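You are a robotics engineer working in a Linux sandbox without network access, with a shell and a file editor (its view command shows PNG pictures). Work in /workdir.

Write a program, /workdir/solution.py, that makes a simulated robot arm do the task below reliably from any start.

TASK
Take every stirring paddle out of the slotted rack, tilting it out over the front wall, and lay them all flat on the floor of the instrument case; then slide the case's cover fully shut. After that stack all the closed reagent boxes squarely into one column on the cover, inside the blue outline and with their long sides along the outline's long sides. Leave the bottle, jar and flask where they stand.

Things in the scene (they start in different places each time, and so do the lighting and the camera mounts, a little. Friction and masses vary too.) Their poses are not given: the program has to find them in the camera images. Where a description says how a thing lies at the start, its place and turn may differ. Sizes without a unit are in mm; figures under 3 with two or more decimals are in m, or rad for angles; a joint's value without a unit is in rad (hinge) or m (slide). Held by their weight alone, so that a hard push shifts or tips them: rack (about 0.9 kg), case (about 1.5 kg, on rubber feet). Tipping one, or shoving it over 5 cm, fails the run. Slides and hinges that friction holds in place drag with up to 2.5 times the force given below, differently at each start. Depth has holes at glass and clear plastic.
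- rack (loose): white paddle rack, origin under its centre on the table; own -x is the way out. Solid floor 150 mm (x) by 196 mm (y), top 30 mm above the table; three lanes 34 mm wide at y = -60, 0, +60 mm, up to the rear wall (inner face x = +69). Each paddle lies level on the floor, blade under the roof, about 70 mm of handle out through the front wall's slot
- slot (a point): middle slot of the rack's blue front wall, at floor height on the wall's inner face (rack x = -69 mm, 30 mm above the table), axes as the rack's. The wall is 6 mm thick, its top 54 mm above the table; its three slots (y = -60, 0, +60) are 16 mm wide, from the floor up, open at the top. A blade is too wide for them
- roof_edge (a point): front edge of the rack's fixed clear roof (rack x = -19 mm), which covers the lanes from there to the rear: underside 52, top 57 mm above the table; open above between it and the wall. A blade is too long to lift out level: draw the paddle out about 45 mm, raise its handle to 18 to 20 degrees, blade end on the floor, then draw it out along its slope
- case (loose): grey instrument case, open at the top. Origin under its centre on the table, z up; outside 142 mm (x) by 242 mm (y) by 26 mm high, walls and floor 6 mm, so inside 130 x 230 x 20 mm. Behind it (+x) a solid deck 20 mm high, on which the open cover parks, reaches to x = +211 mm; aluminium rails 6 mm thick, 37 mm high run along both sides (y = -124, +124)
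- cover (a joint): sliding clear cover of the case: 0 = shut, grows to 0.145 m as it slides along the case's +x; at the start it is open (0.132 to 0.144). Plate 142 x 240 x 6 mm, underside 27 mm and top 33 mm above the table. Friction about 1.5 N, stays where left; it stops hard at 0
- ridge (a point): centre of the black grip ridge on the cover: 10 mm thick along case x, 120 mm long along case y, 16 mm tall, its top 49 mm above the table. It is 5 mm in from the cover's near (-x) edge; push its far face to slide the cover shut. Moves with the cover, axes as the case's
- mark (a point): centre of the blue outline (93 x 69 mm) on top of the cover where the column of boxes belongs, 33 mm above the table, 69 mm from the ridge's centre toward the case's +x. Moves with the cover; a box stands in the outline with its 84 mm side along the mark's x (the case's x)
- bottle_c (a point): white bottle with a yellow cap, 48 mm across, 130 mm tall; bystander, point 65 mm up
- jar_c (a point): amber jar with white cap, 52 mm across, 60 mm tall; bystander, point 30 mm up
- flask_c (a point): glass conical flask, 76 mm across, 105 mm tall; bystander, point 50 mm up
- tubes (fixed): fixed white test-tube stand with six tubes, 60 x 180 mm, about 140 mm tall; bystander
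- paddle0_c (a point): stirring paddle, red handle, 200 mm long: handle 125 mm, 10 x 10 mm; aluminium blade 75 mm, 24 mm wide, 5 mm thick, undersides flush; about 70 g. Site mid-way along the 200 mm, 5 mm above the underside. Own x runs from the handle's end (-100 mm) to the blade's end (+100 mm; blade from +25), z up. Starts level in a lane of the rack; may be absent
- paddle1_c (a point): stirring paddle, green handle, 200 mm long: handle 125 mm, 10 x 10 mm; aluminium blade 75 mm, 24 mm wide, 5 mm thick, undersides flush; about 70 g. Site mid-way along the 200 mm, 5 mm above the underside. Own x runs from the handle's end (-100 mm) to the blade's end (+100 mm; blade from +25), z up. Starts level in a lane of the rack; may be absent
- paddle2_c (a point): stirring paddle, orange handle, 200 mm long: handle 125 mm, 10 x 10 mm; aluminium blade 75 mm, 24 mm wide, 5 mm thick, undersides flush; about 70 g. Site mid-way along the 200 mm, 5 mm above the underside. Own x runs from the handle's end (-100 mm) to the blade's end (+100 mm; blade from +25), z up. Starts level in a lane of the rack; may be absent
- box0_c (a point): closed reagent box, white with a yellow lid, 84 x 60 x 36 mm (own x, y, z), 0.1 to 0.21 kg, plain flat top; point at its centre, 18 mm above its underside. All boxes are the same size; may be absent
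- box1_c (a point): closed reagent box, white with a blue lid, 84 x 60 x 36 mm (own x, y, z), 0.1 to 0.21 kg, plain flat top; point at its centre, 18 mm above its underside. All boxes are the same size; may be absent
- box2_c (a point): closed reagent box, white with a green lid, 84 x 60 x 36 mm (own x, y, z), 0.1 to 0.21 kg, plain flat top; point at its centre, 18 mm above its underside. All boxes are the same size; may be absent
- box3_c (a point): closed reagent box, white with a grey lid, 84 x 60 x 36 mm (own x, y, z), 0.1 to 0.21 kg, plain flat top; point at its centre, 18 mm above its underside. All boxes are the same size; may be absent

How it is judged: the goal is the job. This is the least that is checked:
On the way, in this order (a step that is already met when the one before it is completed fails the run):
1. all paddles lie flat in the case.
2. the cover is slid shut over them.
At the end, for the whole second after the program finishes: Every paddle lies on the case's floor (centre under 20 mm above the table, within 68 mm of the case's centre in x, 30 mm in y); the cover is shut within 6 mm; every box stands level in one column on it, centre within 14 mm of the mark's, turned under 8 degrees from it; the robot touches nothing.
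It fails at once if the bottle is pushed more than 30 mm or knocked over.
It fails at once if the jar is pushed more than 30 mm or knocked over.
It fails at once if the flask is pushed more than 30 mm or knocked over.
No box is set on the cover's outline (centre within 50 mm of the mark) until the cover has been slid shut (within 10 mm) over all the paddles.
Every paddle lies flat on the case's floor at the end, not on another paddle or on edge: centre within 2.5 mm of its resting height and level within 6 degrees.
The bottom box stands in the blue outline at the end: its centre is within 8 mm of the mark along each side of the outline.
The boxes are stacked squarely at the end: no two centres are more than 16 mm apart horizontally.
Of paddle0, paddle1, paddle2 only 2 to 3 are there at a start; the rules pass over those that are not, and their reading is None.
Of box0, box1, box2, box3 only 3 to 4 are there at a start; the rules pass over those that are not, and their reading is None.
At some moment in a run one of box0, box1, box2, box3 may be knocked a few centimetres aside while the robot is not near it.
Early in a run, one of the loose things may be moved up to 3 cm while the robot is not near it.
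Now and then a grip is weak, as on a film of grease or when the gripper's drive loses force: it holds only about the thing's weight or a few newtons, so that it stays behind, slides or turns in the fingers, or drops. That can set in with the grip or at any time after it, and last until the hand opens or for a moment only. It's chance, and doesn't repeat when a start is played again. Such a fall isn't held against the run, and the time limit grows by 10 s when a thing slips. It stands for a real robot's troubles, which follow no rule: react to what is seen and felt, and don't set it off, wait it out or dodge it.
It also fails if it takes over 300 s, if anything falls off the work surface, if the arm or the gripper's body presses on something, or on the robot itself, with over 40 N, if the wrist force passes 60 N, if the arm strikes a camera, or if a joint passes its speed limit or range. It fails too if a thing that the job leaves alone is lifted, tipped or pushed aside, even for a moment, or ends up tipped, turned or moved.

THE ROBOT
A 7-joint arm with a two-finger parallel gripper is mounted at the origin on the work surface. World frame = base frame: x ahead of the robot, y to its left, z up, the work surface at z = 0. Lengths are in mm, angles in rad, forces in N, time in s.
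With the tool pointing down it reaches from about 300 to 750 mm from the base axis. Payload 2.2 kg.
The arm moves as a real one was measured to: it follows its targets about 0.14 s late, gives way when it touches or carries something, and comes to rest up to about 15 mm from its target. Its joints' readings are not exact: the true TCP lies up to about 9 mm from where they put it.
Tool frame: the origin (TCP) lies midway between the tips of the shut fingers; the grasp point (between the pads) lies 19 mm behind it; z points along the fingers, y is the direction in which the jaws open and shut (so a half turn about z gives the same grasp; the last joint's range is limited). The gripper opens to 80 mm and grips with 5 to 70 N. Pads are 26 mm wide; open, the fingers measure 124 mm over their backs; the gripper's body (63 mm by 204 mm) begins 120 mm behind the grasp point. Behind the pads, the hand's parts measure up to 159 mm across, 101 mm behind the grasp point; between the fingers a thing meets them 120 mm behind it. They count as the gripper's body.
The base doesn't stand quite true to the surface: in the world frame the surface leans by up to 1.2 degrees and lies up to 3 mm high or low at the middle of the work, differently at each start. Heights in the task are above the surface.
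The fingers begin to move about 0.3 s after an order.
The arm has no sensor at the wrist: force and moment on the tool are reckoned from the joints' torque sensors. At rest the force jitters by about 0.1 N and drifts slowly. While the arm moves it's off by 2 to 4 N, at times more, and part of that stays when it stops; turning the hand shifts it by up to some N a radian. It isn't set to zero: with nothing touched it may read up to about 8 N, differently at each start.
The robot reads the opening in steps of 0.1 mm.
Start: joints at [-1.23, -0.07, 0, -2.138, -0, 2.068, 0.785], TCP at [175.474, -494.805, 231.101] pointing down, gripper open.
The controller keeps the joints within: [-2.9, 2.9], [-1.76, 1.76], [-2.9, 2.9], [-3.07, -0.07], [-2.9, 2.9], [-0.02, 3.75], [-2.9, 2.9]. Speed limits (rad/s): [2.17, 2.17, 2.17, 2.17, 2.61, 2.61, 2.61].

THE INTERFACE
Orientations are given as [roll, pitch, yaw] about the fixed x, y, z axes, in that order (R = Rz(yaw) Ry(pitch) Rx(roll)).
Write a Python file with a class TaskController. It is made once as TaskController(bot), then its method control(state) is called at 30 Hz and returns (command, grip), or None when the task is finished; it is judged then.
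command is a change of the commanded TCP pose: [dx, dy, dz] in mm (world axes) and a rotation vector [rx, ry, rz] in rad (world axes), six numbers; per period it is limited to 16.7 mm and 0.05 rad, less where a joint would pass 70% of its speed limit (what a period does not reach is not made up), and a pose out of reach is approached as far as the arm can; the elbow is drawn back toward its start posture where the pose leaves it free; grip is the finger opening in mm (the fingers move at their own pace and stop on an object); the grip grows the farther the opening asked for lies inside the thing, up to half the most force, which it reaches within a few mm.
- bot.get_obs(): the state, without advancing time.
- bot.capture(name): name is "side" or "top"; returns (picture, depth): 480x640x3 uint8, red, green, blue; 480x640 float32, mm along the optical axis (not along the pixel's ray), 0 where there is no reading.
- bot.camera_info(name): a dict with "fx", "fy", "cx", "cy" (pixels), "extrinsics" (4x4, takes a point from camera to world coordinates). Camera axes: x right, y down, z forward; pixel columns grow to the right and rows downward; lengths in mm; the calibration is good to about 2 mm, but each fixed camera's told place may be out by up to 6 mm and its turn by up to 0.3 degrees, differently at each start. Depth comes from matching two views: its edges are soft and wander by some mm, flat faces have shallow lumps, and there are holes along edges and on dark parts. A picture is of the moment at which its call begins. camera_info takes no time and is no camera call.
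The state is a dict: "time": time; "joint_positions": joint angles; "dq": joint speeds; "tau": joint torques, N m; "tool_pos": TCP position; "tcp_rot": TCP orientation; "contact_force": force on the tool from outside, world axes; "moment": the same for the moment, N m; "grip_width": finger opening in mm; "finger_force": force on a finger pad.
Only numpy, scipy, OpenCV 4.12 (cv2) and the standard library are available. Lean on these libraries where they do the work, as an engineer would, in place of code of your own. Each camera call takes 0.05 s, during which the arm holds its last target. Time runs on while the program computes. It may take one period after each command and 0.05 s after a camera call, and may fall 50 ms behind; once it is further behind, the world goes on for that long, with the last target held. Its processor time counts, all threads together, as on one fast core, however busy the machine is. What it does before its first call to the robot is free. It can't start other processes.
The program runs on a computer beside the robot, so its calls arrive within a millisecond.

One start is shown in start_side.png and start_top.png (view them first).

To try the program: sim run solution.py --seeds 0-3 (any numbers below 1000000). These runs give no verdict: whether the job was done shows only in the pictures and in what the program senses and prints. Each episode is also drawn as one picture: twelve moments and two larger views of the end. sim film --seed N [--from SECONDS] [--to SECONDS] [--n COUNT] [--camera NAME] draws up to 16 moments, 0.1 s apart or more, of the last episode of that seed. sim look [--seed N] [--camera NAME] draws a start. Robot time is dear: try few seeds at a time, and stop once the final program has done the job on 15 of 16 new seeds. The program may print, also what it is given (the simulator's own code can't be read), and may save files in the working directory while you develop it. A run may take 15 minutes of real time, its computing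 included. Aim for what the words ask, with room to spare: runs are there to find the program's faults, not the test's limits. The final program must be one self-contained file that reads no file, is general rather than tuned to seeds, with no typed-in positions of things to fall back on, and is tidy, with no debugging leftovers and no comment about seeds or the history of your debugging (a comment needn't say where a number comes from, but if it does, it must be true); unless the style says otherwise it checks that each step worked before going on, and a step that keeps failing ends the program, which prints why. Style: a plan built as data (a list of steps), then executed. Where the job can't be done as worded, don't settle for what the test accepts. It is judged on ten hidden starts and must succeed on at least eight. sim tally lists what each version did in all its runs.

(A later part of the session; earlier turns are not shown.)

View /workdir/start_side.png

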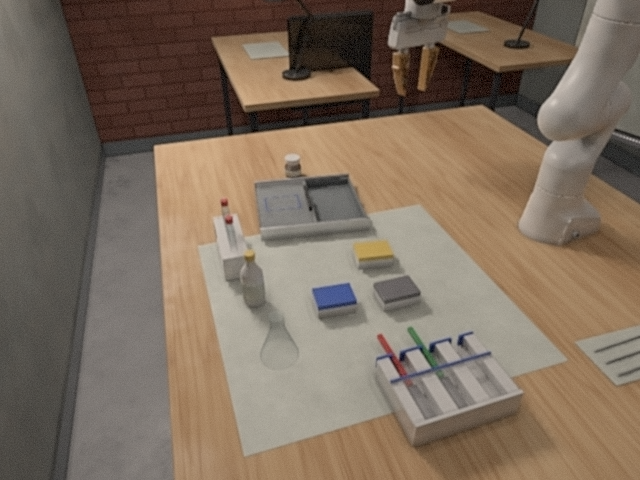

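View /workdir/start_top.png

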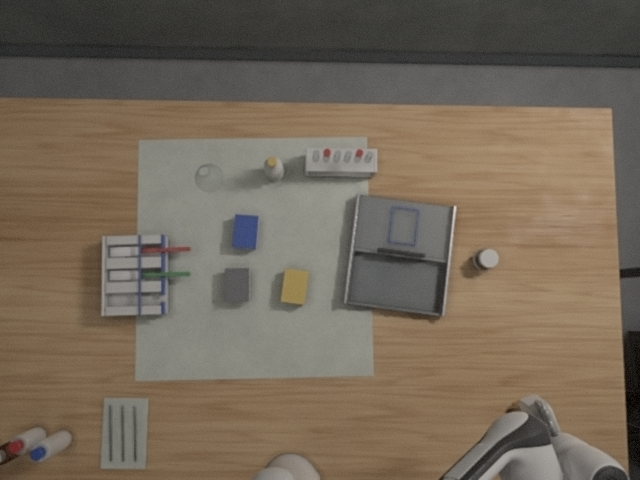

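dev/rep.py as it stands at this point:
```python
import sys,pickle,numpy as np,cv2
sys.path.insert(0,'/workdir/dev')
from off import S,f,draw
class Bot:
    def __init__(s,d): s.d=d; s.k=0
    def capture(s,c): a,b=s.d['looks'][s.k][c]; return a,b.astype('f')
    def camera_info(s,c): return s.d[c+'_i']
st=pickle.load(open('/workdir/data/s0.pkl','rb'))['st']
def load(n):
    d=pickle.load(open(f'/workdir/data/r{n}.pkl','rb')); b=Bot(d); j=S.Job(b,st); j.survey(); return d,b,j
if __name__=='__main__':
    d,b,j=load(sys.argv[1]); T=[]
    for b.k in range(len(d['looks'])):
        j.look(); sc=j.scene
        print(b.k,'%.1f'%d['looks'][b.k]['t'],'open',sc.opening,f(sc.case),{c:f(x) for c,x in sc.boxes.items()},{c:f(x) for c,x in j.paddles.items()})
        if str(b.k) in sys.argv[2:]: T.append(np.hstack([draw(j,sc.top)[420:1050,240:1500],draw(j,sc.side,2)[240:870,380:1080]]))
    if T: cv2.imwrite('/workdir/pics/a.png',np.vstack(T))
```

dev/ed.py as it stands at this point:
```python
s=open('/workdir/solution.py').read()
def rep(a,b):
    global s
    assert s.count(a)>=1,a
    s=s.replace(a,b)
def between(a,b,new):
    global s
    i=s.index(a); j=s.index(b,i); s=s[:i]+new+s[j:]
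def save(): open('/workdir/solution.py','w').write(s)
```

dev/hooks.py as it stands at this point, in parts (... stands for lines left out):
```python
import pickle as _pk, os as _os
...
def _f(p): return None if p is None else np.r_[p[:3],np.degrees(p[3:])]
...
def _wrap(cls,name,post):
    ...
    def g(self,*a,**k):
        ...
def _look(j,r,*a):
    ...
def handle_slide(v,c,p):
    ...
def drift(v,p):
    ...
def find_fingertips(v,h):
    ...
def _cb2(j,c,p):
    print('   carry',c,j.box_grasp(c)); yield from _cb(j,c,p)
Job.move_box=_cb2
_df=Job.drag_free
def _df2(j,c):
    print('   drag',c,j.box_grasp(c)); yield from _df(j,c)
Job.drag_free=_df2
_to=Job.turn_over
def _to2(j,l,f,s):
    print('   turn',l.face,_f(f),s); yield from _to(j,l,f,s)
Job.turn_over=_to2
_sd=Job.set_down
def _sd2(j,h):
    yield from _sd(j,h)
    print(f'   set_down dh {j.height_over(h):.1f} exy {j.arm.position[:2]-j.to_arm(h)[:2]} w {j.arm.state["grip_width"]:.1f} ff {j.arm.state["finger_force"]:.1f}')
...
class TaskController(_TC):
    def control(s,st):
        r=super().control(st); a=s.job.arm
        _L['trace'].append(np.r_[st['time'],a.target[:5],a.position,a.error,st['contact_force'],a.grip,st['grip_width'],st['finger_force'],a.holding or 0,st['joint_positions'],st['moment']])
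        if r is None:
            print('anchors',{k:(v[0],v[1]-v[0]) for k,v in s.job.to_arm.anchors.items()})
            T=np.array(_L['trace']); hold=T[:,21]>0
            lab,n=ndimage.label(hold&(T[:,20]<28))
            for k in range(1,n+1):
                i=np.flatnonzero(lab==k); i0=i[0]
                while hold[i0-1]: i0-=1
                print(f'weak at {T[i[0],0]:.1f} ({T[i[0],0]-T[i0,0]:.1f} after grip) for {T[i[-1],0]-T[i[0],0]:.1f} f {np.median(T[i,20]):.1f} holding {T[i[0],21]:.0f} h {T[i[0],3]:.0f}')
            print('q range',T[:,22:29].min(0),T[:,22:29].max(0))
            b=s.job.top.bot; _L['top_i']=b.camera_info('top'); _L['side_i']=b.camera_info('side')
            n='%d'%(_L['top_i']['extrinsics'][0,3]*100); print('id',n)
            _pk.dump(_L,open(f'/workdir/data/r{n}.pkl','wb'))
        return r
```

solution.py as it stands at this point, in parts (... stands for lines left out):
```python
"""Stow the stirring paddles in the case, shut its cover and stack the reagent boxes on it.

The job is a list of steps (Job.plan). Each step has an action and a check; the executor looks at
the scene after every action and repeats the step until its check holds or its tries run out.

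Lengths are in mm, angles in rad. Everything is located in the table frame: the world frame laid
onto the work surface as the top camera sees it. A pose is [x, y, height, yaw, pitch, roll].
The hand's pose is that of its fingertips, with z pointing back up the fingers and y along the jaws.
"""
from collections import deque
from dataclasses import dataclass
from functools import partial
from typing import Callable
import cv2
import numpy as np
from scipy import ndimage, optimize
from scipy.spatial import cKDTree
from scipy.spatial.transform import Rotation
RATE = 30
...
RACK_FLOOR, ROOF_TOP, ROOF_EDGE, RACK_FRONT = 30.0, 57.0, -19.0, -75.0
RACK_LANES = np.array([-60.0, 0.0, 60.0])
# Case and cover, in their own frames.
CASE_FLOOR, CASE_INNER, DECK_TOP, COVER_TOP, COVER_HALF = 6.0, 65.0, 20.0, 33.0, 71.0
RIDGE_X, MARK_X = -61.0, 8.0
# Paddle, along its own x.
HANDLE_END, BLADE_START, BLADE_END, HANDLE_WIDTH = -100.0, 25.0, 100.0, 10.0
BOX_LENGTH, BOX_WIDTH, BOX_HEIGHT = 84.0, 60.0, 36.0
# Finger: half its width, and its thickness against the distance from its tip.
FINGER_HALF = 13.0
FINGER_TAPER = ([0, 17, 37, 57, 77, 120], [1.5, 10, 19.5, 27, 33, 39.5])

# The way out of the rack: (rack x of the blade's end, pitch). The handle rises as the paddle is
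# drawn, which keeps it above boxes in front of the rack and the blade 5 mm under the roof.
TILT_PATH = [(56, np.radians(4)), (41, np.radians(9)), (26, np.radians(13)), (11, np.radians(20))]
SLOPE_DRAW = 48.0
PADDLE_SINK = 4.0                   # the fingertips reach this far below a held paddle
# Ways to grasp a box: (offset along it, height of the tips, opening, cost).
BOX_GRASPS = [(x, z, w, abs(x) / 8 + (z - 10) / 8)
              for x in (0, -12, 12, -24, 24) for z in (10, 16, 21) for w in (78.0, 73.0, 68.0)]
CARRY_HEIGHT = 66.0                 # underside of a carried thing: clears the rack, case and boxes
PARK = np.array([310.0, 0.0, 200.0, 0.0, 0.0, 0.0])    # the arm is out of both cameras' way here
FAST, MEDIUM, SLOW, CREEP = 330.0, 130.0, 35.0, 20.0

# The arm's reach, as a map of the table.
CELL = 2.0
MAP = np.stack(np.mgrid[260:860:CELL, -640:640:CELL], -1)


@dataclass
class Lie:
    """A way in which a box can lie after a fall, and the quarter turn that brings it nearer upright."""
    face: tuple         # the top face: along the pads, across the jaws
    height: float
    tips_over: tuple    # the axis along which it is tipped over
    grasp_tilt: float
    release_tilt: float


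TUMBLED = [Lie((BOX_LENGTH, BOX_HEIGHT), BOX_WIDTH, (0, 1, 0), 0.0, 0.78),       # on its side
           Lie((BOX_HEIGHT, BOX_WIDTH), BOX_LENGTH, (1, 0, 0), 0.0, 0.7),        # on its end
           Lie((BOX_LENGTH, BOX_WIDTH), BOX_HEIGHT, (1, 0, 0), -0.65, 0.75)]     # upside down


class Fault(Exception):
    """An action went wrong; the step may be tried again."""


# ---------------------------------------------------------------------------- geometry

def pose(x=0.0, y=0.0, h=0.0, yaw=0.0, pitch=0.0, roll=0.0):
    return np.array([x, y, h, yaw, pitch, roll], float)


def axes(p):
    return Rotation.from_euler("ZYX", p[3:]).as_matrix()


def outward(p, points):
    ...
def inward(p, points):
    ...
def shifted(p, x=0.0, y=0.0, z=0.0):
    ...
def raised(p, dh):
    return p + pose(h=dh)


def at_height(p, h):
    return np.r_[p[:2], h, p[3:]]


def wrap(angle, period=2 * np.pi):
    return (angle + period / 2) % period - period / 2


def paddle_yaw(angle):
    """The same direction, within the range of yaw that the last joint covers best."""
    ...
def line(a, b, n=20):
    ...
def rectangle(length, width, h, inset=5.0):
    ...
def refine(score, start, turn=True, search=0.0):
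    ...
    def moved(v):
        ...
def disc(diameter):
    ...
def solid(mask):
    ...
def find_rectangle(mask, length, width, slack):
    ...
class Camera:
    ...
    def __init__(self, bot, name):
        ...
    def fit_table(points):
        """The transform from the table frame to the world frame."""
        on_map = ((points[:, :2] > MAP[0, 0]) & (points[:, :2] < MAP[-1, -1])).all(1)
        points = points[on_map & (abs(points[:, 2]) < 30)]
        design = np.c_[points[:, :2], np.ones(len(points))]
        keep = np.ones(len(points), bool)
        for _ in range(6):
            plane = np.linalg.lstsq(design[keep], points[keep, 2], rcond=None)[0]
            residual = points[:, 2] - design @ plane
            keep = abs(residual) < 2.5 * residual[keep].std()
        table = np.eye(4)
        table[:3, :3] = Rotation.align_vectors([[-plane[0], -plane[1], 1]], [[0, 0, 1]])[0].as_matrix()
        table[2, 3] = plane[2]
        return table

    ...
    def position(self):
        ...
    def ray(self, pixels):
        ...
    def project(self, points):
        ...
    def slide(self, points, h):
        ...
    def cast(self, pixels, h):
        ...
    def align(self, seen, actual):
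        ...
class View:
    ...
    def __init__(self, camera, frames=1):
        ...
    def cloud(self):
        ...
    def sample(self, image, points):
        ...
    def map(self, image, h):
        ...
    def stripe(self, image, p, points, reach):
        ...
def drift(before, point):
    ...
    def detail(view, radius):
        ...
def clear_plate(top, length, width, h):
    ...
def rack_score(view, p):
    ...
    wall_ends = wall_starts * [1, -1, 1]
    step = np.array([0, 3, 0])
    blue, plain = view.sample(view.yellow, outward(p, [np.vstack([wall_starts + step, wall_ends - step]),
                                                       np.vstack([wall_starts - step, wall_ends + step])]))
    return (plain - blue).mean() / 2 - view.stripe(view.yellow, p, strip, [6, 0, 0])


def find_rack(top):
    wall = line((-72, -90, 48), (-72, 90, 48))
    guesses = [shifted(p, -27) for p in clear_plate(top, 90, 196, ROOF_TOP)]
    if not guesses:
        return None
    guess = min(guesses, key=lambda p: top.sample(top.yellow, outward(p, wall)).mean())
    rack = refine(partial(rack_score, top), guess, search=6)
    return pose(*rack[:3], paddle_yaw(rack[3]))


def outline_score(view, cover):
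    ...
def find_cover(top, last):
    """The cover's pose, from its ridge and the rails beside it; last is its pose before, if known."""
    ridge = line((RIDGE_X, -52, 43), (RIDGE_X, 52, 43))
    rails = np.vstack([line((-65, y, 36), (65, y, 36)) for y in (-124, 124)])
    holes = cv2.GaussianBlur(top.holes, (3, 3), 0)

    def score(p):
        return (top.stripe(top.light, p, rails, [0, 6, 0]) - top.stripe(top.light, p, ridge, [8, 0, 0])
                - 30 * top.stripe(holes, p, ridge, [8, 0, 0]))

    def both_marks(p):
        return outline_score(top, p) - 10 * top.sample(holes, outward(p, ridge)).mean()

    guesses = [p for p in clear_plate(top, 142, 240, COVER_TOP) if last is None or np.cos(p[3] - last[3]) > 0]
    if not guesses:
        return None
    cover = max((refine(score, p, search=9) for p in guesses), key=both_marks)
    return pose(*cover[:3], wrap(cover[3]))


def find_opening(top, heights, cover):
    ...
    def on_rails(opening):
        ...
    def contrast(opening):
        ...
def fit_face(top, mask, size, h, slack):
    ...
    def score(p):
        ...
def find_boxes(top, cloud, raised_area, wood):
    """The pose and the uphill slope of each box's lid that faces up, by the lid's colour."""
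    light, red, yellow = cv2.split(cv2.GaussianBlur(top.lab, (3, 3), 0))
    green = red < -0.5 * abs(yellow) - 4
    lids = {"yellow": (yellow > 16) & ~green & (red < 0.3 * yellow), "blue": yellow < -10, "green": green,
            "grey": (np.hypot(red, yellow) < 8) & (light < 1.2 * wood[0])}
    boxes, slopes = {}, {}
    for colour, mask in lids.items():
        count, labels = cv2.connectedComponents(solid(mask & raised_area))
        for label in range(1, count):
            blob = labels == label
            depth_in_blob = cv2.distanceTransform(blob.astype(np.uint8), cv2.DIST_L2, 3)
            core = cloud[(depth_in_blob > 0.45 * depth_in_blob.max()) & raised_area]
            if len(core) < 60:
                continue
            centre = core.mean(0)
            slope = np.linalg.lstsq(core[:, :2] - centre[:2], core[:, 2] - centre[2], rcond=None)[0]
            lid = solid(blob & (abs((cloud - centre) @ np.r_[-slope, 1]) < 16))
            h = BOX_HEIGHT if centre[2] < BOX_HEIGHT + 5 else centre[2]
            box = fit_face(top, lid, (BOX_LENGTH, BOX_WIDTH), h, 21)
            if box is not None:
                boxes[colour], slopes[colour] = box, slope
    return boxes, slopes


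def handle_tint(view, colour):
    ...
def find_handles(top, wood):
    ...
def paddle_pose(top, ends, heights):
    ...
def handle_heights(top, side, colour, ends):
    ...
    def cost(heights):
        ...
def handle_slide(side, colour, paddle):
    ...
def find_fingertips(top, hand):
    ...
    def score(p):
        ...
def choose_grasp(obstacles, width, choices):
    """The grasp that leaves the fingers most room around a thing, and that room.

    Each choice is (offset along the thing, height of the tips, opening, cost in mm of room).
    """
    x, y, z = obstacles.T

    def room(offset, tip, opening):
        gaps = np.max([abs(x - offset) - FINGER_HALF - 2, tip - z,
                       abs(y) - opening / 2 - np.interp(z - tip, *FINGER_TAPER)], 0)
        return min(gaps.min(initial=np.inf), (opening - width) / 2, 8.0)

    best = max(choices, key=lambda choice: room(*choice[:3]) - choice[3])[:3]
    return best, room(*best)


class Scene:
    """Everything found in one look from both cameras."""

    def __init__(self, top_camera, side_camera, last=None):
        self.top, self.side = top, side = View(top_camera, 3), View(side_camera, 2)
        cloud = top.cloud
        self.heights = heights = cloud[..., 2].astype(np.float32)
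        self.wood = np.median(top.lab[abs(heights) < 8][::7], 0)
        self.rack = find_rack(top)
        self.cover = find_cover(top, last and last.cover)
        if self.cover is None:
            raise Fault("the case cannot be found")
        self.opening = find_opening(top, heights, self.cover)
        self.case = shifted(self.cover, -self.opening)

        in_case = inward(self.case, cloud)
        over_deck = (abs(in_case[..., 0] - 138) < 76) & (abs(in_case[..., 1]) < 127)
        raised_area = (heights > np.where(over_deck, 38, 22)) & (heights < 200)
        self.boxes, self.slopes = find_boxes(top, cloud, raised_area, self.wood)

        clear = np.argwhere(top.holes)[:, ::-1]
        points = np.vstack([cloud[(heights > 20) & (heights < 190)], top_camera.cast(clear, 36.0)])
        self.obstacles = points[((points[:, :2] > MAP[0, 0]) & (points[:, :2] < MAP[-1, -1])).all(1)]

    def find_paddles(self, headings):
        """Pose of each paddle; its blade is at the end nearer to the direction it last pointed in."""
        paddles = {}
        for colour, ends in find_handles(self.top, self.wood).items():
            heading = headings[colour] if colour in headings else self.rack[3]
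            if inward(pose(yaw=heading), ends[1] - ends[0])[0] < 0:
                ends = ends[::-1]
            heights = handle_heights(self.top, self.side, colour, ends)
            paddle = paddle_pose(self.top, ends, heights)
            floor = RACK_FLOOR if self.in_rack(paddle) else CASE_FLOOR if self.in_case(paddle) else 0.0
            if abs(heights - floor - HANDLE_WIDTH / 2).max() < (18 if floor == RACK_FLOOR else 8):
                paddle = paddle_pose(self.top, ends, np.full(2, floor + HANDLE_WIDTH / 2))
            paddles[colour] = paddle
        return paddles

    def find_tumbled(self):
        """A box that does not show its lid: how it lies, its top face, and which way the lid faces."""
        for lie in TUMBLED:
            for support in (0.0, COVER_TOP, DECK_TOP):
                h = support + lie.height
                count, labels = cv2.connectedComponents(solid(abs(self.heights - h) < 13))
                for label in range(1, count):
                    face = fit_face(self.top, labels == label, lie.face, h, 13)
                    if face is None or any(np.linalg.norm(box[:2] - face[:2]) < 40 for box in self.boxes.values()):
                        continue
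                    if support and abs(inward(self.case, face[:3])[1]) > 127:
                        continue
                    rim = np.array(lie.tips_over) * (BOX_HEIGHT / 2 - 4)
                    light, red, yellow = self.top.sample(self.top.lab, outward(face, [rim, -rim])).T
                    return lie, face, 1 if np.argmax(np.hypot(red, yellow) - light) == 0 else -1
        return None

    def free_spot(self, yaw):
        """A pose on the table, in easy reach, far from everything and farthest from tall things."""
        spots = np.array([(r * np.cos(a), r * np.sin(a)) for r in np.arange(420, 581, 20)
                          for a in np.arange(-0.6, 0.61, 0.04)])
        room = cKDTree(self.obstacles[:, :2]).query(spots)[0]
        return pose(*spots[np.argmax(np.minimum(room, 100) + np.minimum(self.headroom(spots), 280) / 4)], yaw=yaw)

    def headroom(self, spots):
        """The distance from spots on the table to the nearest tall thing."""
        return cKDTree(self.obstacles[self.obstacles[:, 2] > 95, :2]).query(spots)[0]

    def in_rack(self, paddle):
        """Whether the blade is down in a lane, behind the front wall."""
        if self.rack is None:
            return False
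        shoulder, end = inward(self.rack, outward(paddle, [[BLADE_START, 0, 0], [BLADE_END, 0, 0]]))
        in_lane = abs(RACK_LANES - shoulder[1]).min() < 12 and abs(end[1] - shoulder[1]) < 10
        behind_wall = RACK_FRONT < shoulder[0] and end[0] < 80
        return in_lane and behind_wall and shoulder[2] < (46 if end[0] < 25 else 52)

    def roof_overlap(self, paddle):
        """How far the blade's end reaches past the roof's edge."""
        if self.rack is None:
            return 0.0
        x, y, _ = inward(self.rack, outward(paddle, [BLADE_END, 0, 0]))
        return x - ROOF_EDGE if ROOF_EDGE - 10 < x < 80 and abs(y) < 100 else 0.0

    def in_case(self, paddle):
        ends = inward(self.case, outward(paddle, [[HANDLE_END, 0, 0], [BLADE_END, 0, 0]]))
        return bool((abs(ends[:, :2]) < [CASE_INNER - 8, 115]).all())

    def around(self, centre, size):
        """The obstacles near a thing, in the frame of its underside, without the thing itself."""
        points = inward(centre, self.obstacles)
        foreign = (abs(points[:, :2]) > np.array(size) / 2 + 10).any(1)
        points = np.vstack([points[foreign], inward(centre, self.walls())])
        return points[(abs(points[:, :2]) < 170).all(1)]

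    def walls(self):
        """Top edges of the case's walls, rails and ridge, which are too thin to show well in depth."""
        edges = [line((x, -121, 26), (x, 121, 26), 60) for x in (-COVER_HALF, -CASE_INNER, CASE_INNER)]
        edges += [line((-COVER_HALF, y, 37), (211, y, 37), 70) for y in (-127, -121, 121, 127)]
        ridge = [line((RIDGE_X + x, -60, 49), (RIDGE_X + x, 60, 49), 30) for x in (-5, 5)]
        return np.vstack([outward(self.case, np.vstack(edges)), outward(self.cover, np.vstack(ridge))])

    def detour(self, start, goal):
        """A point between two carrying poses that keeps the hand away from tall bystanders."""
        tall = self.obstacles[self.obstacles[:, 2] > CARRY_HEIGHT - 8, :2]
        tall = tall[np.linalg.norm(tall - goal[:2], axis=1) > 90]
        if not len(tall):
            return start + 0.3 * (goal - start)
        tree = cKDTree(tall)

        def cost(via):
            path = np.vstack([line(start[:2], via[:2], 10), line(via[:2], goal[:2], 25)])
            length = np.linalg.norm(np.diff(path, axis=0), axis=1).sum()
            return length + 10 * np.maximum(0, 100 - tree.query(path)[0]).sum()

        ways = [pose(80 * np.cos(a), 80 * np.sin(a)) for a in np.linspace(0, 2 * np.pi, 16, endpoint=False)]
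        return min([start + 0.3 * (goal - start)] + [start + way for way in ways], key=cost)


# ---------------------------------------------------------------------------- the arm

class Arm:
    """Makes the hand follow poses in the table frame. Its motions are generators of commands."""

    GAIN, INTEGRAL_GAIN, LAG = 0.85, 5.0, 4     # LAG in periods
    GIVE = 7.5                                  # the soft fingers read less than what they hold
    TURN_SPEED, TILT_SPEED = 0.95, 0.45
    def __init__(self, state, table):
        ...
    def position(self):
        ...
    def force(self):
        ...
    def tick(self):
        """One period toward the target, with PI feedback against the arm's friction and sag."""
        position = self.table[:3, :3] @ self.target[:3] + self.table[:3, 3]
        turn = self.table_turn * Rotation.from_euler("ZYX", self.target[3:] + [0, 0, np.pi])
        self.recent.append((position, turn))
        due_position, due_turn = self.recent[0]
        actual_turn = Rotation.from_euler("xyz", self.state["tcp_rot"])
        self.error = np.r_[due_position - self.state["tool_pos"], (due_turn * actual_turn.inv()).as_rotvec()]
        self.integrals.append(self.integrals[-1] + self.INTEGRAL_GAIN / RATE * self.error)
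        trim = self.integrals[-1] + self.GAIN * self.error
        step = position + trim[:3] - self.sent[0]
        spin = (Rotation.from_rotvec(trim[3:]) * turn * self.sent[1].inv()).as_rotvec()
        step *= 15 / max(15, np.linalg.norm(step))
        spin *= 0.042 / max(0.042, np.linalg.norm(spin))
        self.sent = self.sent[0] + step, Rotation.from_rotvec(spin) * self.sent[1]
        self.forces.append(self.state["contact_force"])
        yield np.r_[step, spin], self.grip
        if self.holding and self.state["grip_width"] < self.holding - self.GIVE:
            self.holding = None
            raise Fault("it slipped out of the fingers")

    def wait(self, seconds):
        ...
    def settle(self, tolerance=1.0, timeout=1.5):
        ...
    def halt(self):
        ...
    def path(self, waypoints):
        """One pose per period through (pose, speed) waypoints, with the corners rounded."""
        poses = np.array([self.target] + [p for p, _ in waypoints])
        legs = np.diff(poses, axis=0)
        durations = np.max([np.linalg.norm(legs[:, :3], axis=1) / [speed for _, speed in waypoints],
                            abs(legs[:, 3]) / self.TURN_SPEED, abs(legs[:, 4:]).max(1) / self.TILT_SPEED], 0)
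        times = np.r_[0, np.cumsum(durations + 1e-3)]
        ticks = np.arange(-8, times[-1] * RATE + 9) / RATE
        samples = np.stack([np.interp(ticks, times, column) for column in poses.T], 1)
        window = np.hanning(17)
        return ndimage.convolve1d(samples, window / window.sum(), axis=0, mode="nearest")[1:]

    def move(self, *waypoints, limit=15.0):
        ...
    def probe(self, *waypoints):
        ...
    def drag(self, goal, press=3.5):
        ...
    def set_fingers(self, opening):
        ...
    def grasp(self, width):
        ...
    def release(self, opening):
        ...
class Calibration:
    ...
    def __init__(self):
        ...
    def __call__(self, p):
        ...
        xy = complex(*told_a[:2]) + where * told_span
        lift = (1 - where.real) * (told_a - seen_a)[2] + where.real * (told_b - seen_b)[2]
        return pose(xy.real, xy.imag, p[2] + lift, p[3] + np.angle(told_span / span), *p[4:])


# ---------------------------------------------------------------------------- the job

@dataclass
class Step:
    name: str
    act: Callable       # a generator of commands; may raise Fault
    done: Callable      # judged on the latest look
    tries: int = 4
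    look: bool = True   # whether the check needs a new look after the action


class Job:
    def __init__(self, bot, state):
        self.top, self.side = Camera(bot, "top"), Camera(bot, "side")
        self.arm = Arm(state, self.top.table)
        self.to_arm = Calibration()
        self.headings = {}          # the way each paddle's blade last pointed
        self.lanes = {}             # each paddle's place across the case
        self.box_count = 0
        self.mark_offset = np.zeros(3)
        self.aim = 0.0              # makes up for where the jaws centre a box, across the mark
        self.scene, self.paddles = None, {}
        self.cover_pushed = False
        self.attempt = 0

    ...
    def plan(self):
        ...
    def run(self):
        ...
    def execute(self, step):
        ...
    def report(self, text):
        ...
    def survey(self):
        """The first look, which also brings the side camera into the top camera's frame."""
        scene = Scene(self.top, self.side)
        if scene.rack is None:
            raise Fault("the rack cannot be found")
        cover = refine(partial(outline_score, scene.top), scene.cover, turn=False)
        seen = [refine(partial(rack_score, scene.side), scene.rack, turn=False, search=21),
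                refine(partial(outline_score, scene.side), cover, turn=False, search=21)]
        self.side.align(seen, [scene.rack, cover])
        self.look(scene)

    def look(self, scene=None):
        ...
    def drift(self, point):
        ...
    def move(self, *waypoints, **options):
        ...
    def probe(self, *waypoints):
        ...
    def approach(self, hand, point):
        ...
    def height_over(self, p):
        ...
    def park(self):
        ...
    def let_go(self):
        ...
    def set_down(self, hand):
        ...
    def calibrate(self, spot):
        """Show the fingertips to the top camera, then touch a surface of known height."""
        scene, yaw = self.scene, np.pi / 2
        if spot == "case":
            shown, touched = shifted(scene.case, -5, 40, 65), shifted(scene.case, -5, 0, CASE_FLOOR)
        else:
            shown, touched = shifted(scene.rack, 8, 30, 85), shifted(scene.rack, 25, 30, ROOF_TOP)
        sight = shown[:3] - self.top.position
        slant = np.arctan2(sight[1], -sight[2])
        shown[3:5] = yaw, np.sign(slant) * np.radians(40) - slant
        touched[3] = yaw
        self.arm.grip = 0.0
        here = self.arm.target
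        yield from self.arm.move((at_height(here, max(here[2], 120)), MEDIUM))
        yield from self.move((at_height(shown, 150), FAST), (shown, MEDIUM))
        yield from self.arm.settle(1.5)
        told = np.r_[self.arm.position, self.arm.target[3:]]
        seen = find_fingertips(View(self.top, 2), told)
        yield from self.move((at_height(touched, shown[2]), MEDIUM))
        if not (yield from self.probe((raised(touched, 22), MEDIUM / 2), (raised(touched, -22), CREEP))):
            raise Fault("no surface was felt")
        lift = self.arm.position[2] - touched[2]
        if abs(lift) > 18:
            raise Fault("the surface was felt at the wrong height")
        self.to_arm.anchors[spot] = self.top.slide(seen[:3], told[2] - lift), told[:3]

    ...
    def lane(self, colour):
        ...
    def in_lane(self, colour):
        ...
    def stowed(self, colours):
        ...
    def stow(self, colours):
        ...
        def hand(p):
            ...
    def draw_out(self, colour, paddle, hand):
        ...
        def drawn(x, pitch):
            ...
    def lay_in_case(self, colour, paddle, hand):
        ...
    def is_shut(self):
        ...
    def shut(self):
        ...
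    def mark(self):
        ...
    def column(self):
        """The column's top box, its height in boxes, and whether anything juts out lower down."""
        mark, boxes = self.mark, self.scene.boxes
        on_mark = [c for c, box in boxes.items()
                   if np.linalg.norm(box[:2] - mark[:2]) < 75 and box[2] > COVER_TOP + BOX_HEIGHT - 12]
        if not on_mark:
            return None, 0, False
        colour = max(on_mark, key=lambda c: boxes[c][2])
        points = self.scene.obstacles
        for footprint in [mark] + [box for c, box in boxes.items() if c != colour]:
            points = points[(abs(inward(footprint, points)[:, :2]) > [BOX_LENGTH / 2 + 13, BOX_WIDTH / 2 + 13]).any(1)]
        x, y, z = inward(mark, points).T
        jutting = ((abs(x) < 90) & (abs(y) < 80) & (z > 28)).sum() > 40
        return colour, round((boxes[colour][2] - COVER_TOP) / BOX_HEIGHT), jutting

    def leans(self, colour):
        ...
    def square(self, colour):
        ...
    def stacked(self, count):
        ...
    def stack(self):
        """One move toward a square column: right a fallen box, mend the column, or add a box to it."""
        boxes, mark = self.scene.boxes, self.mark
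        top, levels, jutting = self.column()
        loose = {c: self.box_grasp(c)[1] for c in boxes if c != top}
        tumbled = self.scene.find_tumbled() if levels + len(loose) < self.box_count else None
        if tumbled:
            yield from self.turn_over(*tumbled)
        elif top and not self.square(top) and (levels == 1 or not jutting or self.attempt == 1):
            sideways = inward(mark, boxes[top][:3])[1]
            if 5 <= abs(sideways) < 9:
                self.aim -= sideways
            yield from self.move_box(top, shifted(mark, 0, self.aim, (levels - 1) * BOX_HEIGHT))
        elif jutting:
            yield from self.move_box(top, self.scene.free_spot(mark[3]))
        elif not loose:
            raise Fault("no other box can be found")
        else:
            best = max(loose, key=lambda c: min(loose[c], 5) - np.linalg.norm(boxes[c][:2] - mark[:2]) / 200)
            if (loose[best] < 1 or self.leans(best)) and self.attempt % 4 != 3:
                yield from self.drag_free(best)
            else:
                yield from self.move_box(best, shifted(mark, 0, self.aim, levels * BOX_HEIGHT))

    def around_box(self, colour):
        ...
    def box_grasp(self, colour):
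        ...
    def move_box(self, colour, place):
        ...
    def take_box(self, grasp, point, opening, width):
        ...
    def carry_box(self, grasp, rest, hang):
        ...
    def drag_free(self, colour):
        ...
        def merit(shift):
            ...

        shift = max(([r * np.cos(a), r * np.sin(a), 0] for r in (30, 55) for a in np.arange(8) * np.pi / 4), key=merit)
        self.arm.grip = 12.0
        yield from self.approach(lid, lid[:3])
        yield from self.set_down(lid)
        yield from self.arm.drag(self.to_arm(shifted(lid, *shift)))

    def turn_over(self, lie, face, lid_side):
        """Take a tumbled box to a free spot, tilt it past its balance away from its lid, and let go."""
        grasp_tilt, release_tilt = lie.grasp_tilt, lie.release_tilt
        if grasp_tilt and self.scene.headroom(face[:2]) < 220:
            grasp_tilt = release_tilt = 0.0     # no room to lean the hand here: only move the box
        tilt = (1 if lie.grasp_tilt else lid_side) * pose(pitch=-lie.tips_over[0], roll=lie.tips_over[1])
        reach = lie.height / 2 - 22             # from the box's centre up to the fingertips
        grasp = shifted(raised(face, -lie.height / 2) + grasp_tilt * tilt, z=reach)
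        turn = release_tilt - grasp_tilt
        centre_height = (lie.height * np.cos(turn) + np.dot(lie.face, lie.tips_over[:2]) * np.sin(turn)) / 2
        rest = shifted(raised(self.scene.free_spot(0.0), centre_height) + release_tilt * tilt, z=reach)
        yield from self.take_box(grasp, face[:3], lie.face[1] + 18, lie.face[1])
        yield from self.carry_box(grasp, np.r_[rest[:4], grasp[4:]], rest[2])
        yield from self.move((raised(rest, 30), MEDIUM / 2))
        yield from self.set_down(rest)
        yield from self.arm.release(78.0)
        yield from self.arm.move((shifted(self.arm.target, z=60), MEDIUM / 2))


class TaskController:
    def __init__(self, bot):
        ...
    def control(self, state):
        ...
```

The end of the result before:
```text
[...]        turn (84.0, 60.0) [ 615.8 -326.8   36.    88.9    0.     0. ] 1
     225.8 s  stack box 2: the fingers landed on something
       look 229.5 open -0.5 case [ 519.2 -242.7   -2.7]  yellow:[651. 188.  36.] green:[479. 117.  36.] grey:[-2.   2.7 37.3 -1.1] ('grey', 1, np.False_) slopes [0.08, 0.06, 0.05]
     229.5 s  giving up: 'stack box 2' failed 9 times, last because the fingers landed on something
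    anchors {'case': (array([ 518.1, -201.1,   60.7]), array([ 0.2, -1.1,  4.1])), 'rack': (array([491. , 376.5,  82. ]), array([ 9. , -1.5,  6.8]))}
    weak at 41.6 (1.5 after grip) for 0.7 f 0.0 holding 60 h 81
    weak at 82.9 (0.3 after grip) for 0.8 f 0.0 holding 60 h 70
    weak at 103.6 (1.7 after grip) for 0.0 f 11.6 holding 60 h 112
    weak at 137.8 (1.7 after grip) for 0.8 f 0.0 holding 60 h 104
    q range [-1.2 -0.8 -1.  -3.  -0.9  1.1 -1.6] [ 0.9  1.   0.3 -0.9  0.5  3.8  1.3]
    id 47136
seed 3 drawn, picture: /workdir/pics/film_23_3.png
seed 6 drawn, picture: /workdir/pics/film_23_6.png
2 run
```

```bash
cd /workdir; rm data/r47136.pkl; cat > dev/v7.py <<'E'
import sys; sys.path.insert(0,'/workdir/dev')
from rep import *
d,b,j=load(sys.argv[1]); T=[]
for b.k in map(int,sys.argv[2:]):
    j.look(); sc=j.scene; top=sc.top; print(sc.wood, list(sc.boxes))
    u,v=top.camera.project(j.mark[:3]).astype(int); sl=np.s_[v-50:v+50,u-50:u+60]
    L,a,bb=cv2.split(cv2.GaussianBlur(top.lab,(3,3),0))
    print(L[v,u+5],a[v,u+5],bb[v,u+5])
    m=(np.hypot(a,bb)<8)&(L<1.2*sc.wood[0]); ra=(sc.heights>22)
    g=lambda x:cv2.cvtColor(np.uint8(x)*255,cv2.COLOR_GRAY2BGR)
    T.append(cv2.resize(np.hstack([x[sl] for x in(np.uint8(cv2.cvtColor(top.lab,cv2.COLOR_Lab2BGR)*255),cv2.applyColorMap(np.uint8(np.clip(np.nan_to_num(sc.heights)*1.5,0,255)),cv2.COLORMAP_TURBO),g(m&ra),g(S.solid(m&ra)))]),None,fx=4,fy=4,interpolation=cv2.INTER_NEAREST))
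cv2.imwrite('/workdir/pics/a.png',np.vstack(T))
E
python3 dev/v7.py 40598 7 8 10
```

View /workdir/pics/a.png

View /workdir/pics/film_23_6.png

```text
[49.2  4.7 16.4] ['yellow', 'blue']
59.296417 -0.9042969 4.154297
[49.3  4.7 16.4] ['yellow', 'blue', 'green', 'grey']
41.8602 -24.173828 16.833008
[49.1  4.6 16.4] ['yellow', 'grey']
37.63466 1.0244141 -0.28125
```

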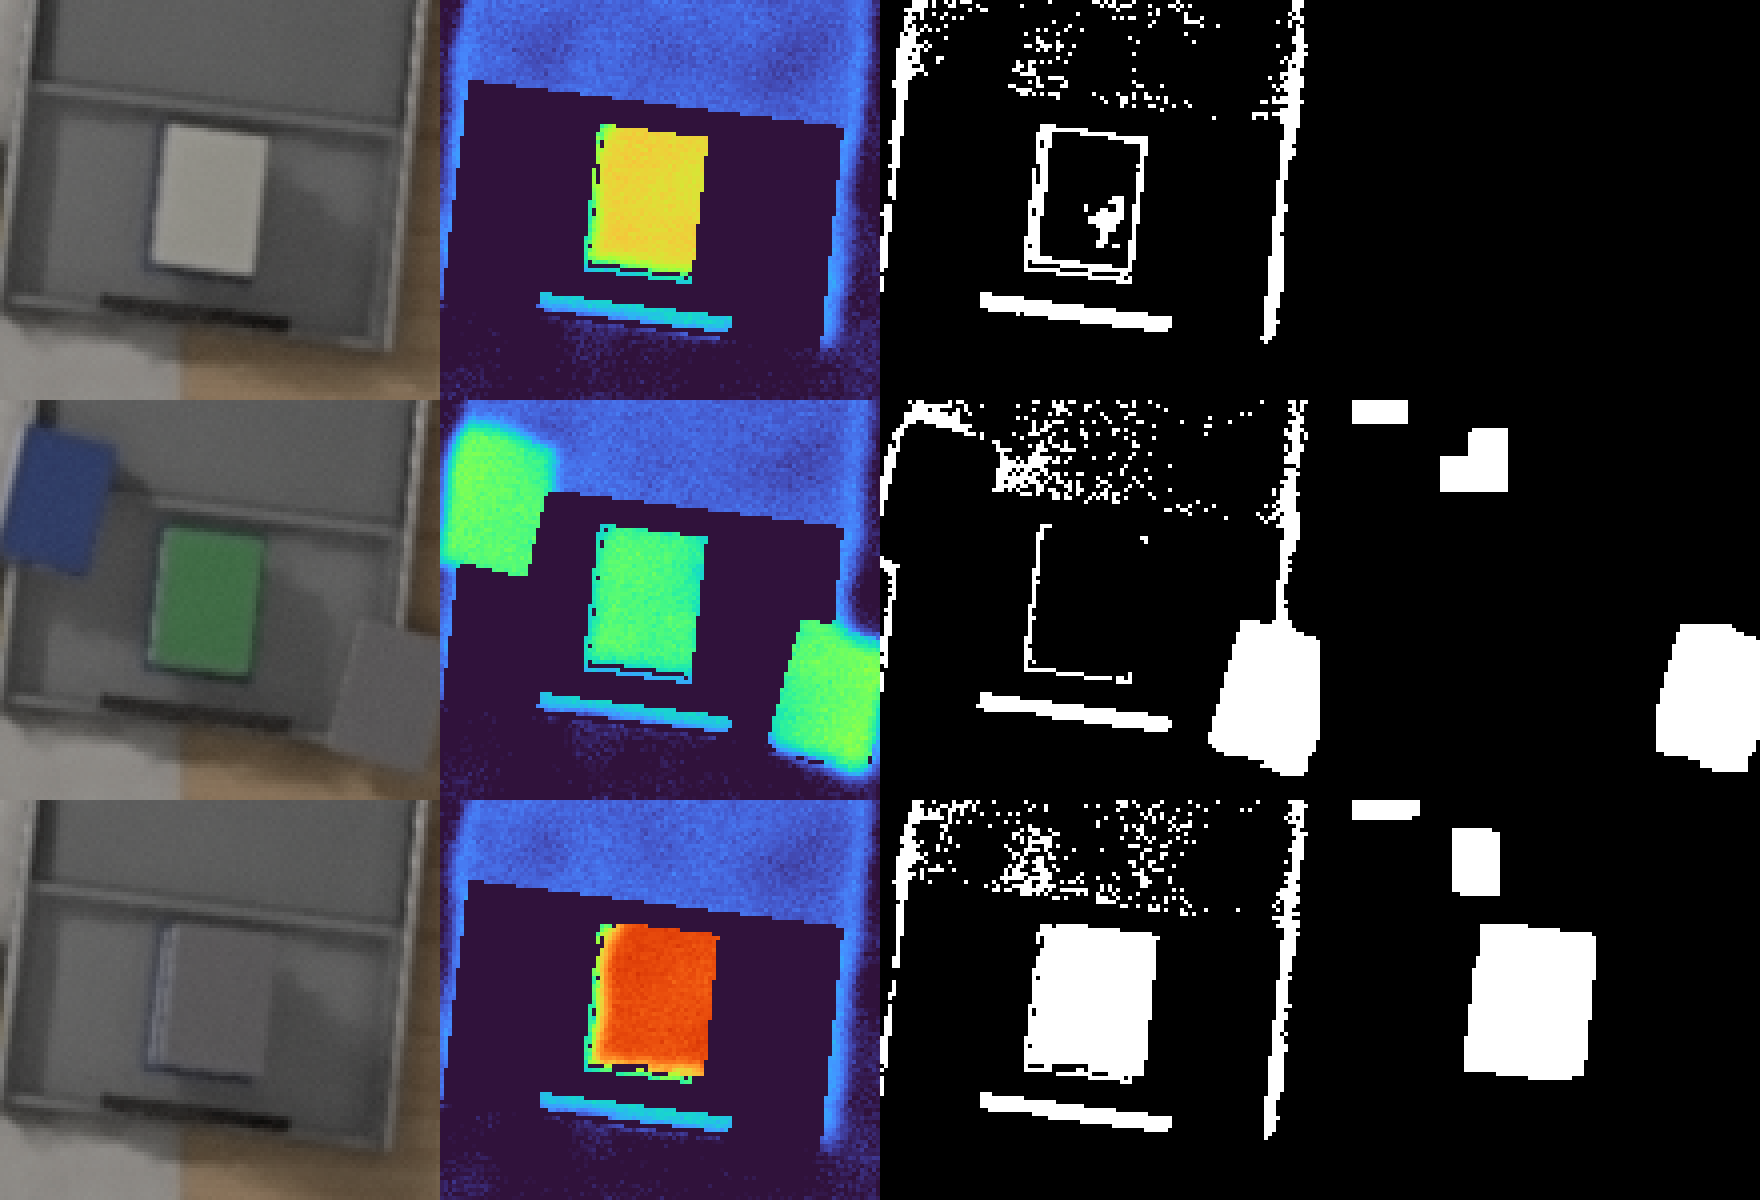

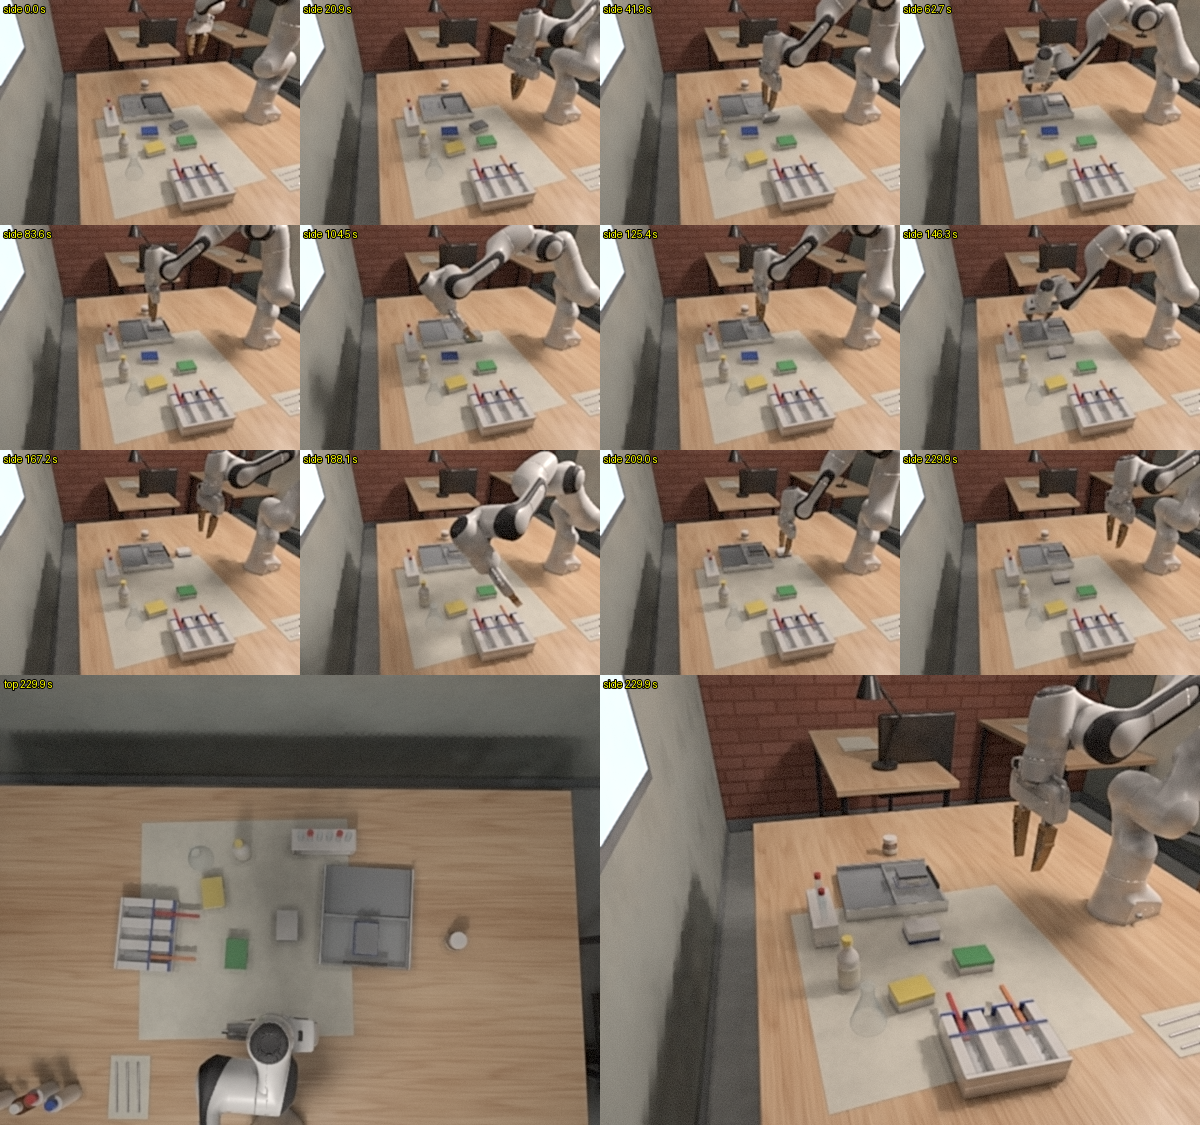

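```bash
cd /workdir/dev; python3 - <<'E'
from ed import *
between("@dataclass\nclass Lie","class Fault",'''@dataclass
class Lie:
    """A way in which a box can lie after a fall."""
    face: tuple         # its top face: along the pads, across the jaws
    height: float
    quarter_turns: int  # about the jaws' axis, that bring it upright or at least onto its end


TUMBLED = [Lie((BOX_LENGTH, BOX_WIDTH), BOX_HEIGHT, 2),     # upside down
           Lie((BOX_HEIGHT, BOX_WIDTH), BOX_LENGTH, 1),     # on its end
           Lie((BOX_LENGTH, BOX_HEIGHT), BOX_WIDTH, 1)]     # on its side


''')
rep('''            if len(core) < 60:
''','''            if len(core) < 60 or (colour == "grey" and np.median(light[blob]) > GREY_LID * wood[0]):
''')
rep('''(light < 1.2 * wood[0])''','''(light < 1.15 * wood[0])''')
rep('''BOX_LENGTH, BOX_WIDTH, BOX_HEIGHT = 84.0, 60.0, 36.0
''','''BOX_LENGTH, BOX_WIDTH, BOX_HEIGHT = 84.0, 60.0, 36.0
GREY_LID = 0.97                     # a grey lid is darker than this share of the table; white is not
''')
between("        self.rack = find_rack(top)","    def find_paddles",'''        self.rack = find_rack(top, last and last.rack)
        self.cover = find_cover(top, last and last.cover)
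        self.opening = find_opening(top, heights, self.cover)
        self.case = shifted(self.cover, -self.opening)

        over_deck = within(shifted(self.case, 138), cloud, 76, 127)
        self.raised_area = ((heights > np.where(over_deck, 38, 22)) & (heights < 200)
                            & ~(within(self.rack, cloud, 80, 103) & (heights < 70)))
        self.boxes, self.slopes = find_boxes(top, cloud, self.raised_area, self.wood)

        points = np.vstack([cloud[(heights > 20) & (heights < 190)], self.clear_things()])
        self.obstacles = points[on_map(points)]

    def clear_things(self):
        """Points on what depth misses: the cover, the roof, and glassware, taken to be a cone."""
        rows, columns = np.nonzero(self.top.holes)
        points = self.top.camera.cast(np.c_[columns, rows], COVER_TOP)
        glass = ~within(self.cover, points, 82, 132) & ~within(self.rack, points, 95, 115)
        pixels_from_rim = cv2.distanceTransform(self.top.holes.astype(np.uint8), cv2.DIST_L2, 3)[rows, columns]
        points[glass, 2] = np.clip(10 + 9 * pixels_from_rim[glass], 30, 105)
        return points

''')
rep('''def wrap(angle''','''def within(p, points, half_x, half_y):
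    """Which points lie over the rectangle of these half sizes around pose p."""
    return (abs(inward(p, points)[..., :2]) < [half_x, half_y]).all(-1)


def on_map(points):
    return ((points[:, :2] > MAP[0, 0]) & (points[:, :2] < MAP[-1, -1])).all(1)


def wrap(angle''')
rep('''        on_map = ((points[:, :2] > MAP[0, 0]) & (points[:, :2] < MAP[-1, -1])).all(1)
        points = points[on_map & ''','''        points = points[on_map(points) & ''')
rep("def find_rack(top):\n",'def find_rack(top, last):\n    """The rack\'s pose, from its roof and blue parts; last is its pose before, if known."""\n')
rep('''    if not guesses:
        return None
    guess = min(''','''    if not guesses and last is None:
        raise Fault("the rack cannot be found")
    guess = min(''')
rep("guess = min(guesses, key","guess = min(guesses or [last], key")
rep('''    if not guesses:
        return None
    cover = max((refine(score, p, search=9) for p in guesses)''','''    if not guesses and last is None:
        raise Fault("the case cannot be found")
    cover = max((refine(score, p, search=9) for p in guesses or [last])''')
rep('''        if self.rack is None:
            return False
''','')
rep('''        if self.rack is None:
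            return 0.0
''','')
rep('''        if scene.rack is None:
            raise Fault("the rack cannot be found")
''','')
between("    def find_tumbled","    def in_rack",'''    def find_tumbled(self, fixtures):
        """How a box lies that does not show its lid, and its top face; fixtures are no boxes."""
        area, cloud = self.raised_area.copy(), self.top.cloud
        for box in self.boxes.values():
            area &= ~(within(box, cloud, BOX_LENGTH / 2 + 4, BOX_WIDTH / 2 + 4) & (self.heights < box[2] + 15))
        count, labels = cv2.connectedComponents(solid(area))
        for label in range(1, count):
            h = np.nanpercentile(self.heights[labels == label], 65)
            mask = solid((labels == label) & (abs(self.heights - h) < 20))
            for lie in TUMBLED:
                face = fit_face(self.top, mask, lie.face, h, 14) if h > lie.height - 9 else None
                if face is not None and np.linalg.norm(fixtures[:, :2] - face[:2], axis=1).min() > 30:
                    return lie, pose(*face[:3], wrap(face[3] - np.pi / 4, np.pi) + np.pi / 4)
        return None

    def lid_side(self, face):
        """Which way (+1 or -1 along x) the lid of a box on its end faces: that rim is not white."""
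        rim = line((BOX_HEIGHT / 2 - 4, -20, 0), (BOX_HEIGHT / 2 - 4, 20, 0))
        light, red, yellow = self.top.sample(self.top.lab, outward(face, [rim, -rim])).mean(1).T
        return 1 if np.argmax(np.hypot(red, yellow) - light) == 0 else -1

    def free_spot(self, yaw):
        """A pose on the table, in easy reach, far from everything and farthest from tall things."""
        spots = np.array([(r * np.cos(a), r * np.sin(a)) for r in np.arange(420, 561, 20)
                          for a in np.arange(-0.48, 0.5, 0.04)])
        room, headroom = (cKDTree(self.obstacles[self.obstacles[:, 2] > h, :2]).query(spots)[0] for h in (0, 85))
        return pose(*spots[np.argmax(np.minimum(room, 80) + np.minimum(headroom, 260) / 3)], yaw=yaw)

''')
between("    def turn_over","class TaskController",'''    def turn_over(self, lie, face):
        """Take a tumbled box to a free spot and turn it there, a quarter turn to each grasp."""
        lean = pose(pitch=-np.pi / 4 * self.scene.lid_side(face))
        depth = min(lie.height - 10, 26)
        grasp, spot = raised(face, -depth), self.scene.free_spot(np.pi / 2)
        yield from self.take_box(grasp, face[:3], lie.face[1] + 18, lie.face[1])
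        yield from self.carry_box(grasp, raised(spot, lie.height - depth), lie.height - depth)
        yield from self.set_down(raised(spot, lie.height - depth))
        height, length = lie.height, lie.face[0]
        for _ in range(lie.quarter_turns):
            yield from self.arm.release(lie.face[1] + 18)
            yield from self.move((raised(spot, height / 2 + 6) - lean, SLOW), (raised(spot, height / 2) - lean, CREEP))
            yield from self.arm.settle(1.5, 0.8)
            yield from self.arm.grasp(lie.face[1])
            yield from self.move((raised(spot, 66) - lean, MEDIUM / 2), (raised(spot, 66) + lean, SLOW))
            height, length = length, height
            yield from self.set_down(raised(spot, height / 2) + lean)
        yield from self.arm.release(78.0)
        yield from self.arm.move((shifted(self.arm.target, z=50), MEDIUM / 2))


''')
rep("self.scene.find_tumbled() if","self.scene.find_tumbled(self.fixtures) if")
rep('''        boxes, mark = self.scene.boxes, self.mark
        top, levels''','''        boxes, mark, obstacles = self.scene.boxes, self.mark, self.scene.obstacles
        if self.fixtures is None:
            self.fixtures = obstacles[(obstacles[:, 2] > 50) & ~within(self.scene.cover, obstacles, 90, 130)]
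        top, levels''')
rep('''        elif not loose:
''','''        elif (obstacles[within(mark, obstacles, 35, 25), 2] > mark[2] + (levels + 0.5) * BOX_HEIGHT).sum() > 40:
            raise Fault("something that is not recognised lies on the mark")
        elif not loose:
''')
rep("        self.box_count = 0\n","        self.box_count = 0\n        self.fixtures = None        # points on everything taller than a box, before any box is moved\n")
rep("points[(abs(inward(footprint, points)[:, :2]) > [BOX_LENGTH / 2 + 13, BOX_WIDTH / 2 + 13]).any(1)]","points[~within(footprint, points, BOX_LENGTH / 2 + 13, BOX_WIDTH / 2 + 13)]")
rep('''        x, y, z = inward(mark, points).T
        jutting = ((abs(x) < 90) & (abs(y) < 80) & (z > 28)).sum() > 40
''','''        jutting = (within(mark, points, 90, 80) & (points[:, 2] > mark[2] + 28)).sum() > 40
''')
rep("0.95, 0.45","0.95, 0.6")
# roll is no longer used
rep("A pose is [x, y, height, yaw, pitch, roll].","A pose is [x, y, height, yaw, pitch].")
rep("yaw=0.0, pitch=0.0, roll=0.0):\n    return np.array([x, y, h, yaw, pitch, roll]","yaw=0.0, pitch=0.0):\n    return np.array([x, y, h, yaw, pitch]")
rep('Rotation.from_euler("ZYX", p[3:])','Rotation.from_euler("ZY", p[3:])')
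rep("200.0, 0.0, 0.0, 0.0])   ","200.0, 0.0, 0.0])   ")
rep('self.target[3:] + [0, 0, np.pi]','[*self.target[3:], np.pi]')
rep("abs(legs[:, 4:]).max(1)","abs(legs[:, 4])")
rep("*p[4:])","p[4])"); rep("shown[3:5]","shown[3:]")
save()
h=open('hooks.py').read().replace("def _to2(j,l,f,s):\n    print('   turn',l.face,_f(f),s); yield from _to(j,l,f,s)","def _to2(j,l,f):\n    print('   turn',l.face,_f(f),j.scene.lid_side(f),'spot',j.scene.free_spot(0)[:2]); yield from _to(j,l,f)")
h=h.replace("_pk.dump(_L,","_L['looks']=_L['looks'][:1]+_L['looks'][1:][-19:]; _pk.dump(_L,")
open('hooks.py','w').write(h)
E
cat > v8.py <<'E'
import sys,glob; sys.path.insert(0,'/workdir/dev')
from rep import *
for n in (sys.argv[1:] or [x[15:-4] for x in glob.glob('/workdir/data/r*.pkl')]):
    d,b,j=load(n); o=j.scene.obstacles; fx=o[(o[:,2]>50)&~S.within(j.scene.cover,o,90,130)]; j.cover_pushed=True; out=[]
    for b.k in range(len(d['looks'])):
        j.look(); sc=j.scene; t=sc.find_tumbled(fx); r='-'
        if 'grey' in sc.boxes: r='%.2f'%(np.median(sc.top.sample(sc.top.light,S.outward(sc.boxes['grey'],S.line((-30,-20,0),(30,20,0)))))/sc.wood[0])
        if t: r+=f' T{t[0].face}{f(t[1])} L%.2f'%(np.median(sc.top.sample(sc.top.light,S.outward(t[1],S.line((-10,-10,0),(10,10,0)))))/sc.wood[0])
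        out.append(f'{len(sc.boxes)}:{r}')
    print(n,' | '.join(out),sc.free_spot(0)[:2])
E
python3 v8.py
```

```text
42279 4:0.77 | 4:0.80 | 4:0.80 | 4:0.80 | 4:0.80 | 4:0.79 | 4:0.80 | 4:0.80 | 4:0.80 | 4:0.79 | 4:0.79 | 4:0.79 [524.1 197.3]
43791 4:0.82 | 4:0.84 | 4:0.85 | 4:0.85 | 4:0.84 | 4:0.84 | 4:0.85 | 3:0.84 | 2:0.84 | 1:0.57 | 1:0.54 | 1:0.55 | 1:0.61 | 1:0.66 | 1:0.73 | 1:0.78 [524.1 197.3]
41824 4:0.76 | 4:0.77 | 4:0.77 | 4:0.77 | 4:0.77 | 4:0.76 | 4:0.77 | 3:0.76 | 2:0.70 | 1:- [538.2 154.8]
40598 4:0.81 | 4:0.82 | 4:0.82 | 4:0.83 | 4:0.82 | 3:- T(84.0, 60.0)[ 474.6 -117.3   70.6  -12.4    0. ] L1.19 | 3:- T(84.0, 60.0)[ 462.7 -110.6   71.2  -25.1    0. ] L1.19 | 2:- T(84.0, 60.0)[ 458.5 -216.9  104.9   -6.2    0. ] L1.20 | 4:0.76 | 3:0.76 | 2:0.76 | 2:0.76 | 1:- [558.2  44.8]
43031 4:0.77 | 4:0.79 | 4:0.79 | 4:0.79 | 4:0.79 | 4:0.79 | 4:0.79 | 4:0.79 [558.2 -44.8]
39474 4:0.85 | 4:0.86 | 4:0.86 | 4:0.86 | 4:0.85 | 4:0.86 | 4:0.85 | 3:0.86 T(84.0, 60.0)[441.  -51.4  36.3  -4.3   0. ] L1.15 | 4:0.85 [506.7 238.5]
43157 4:0.53 | 4:0.57 [ 479.  -249.4]
```

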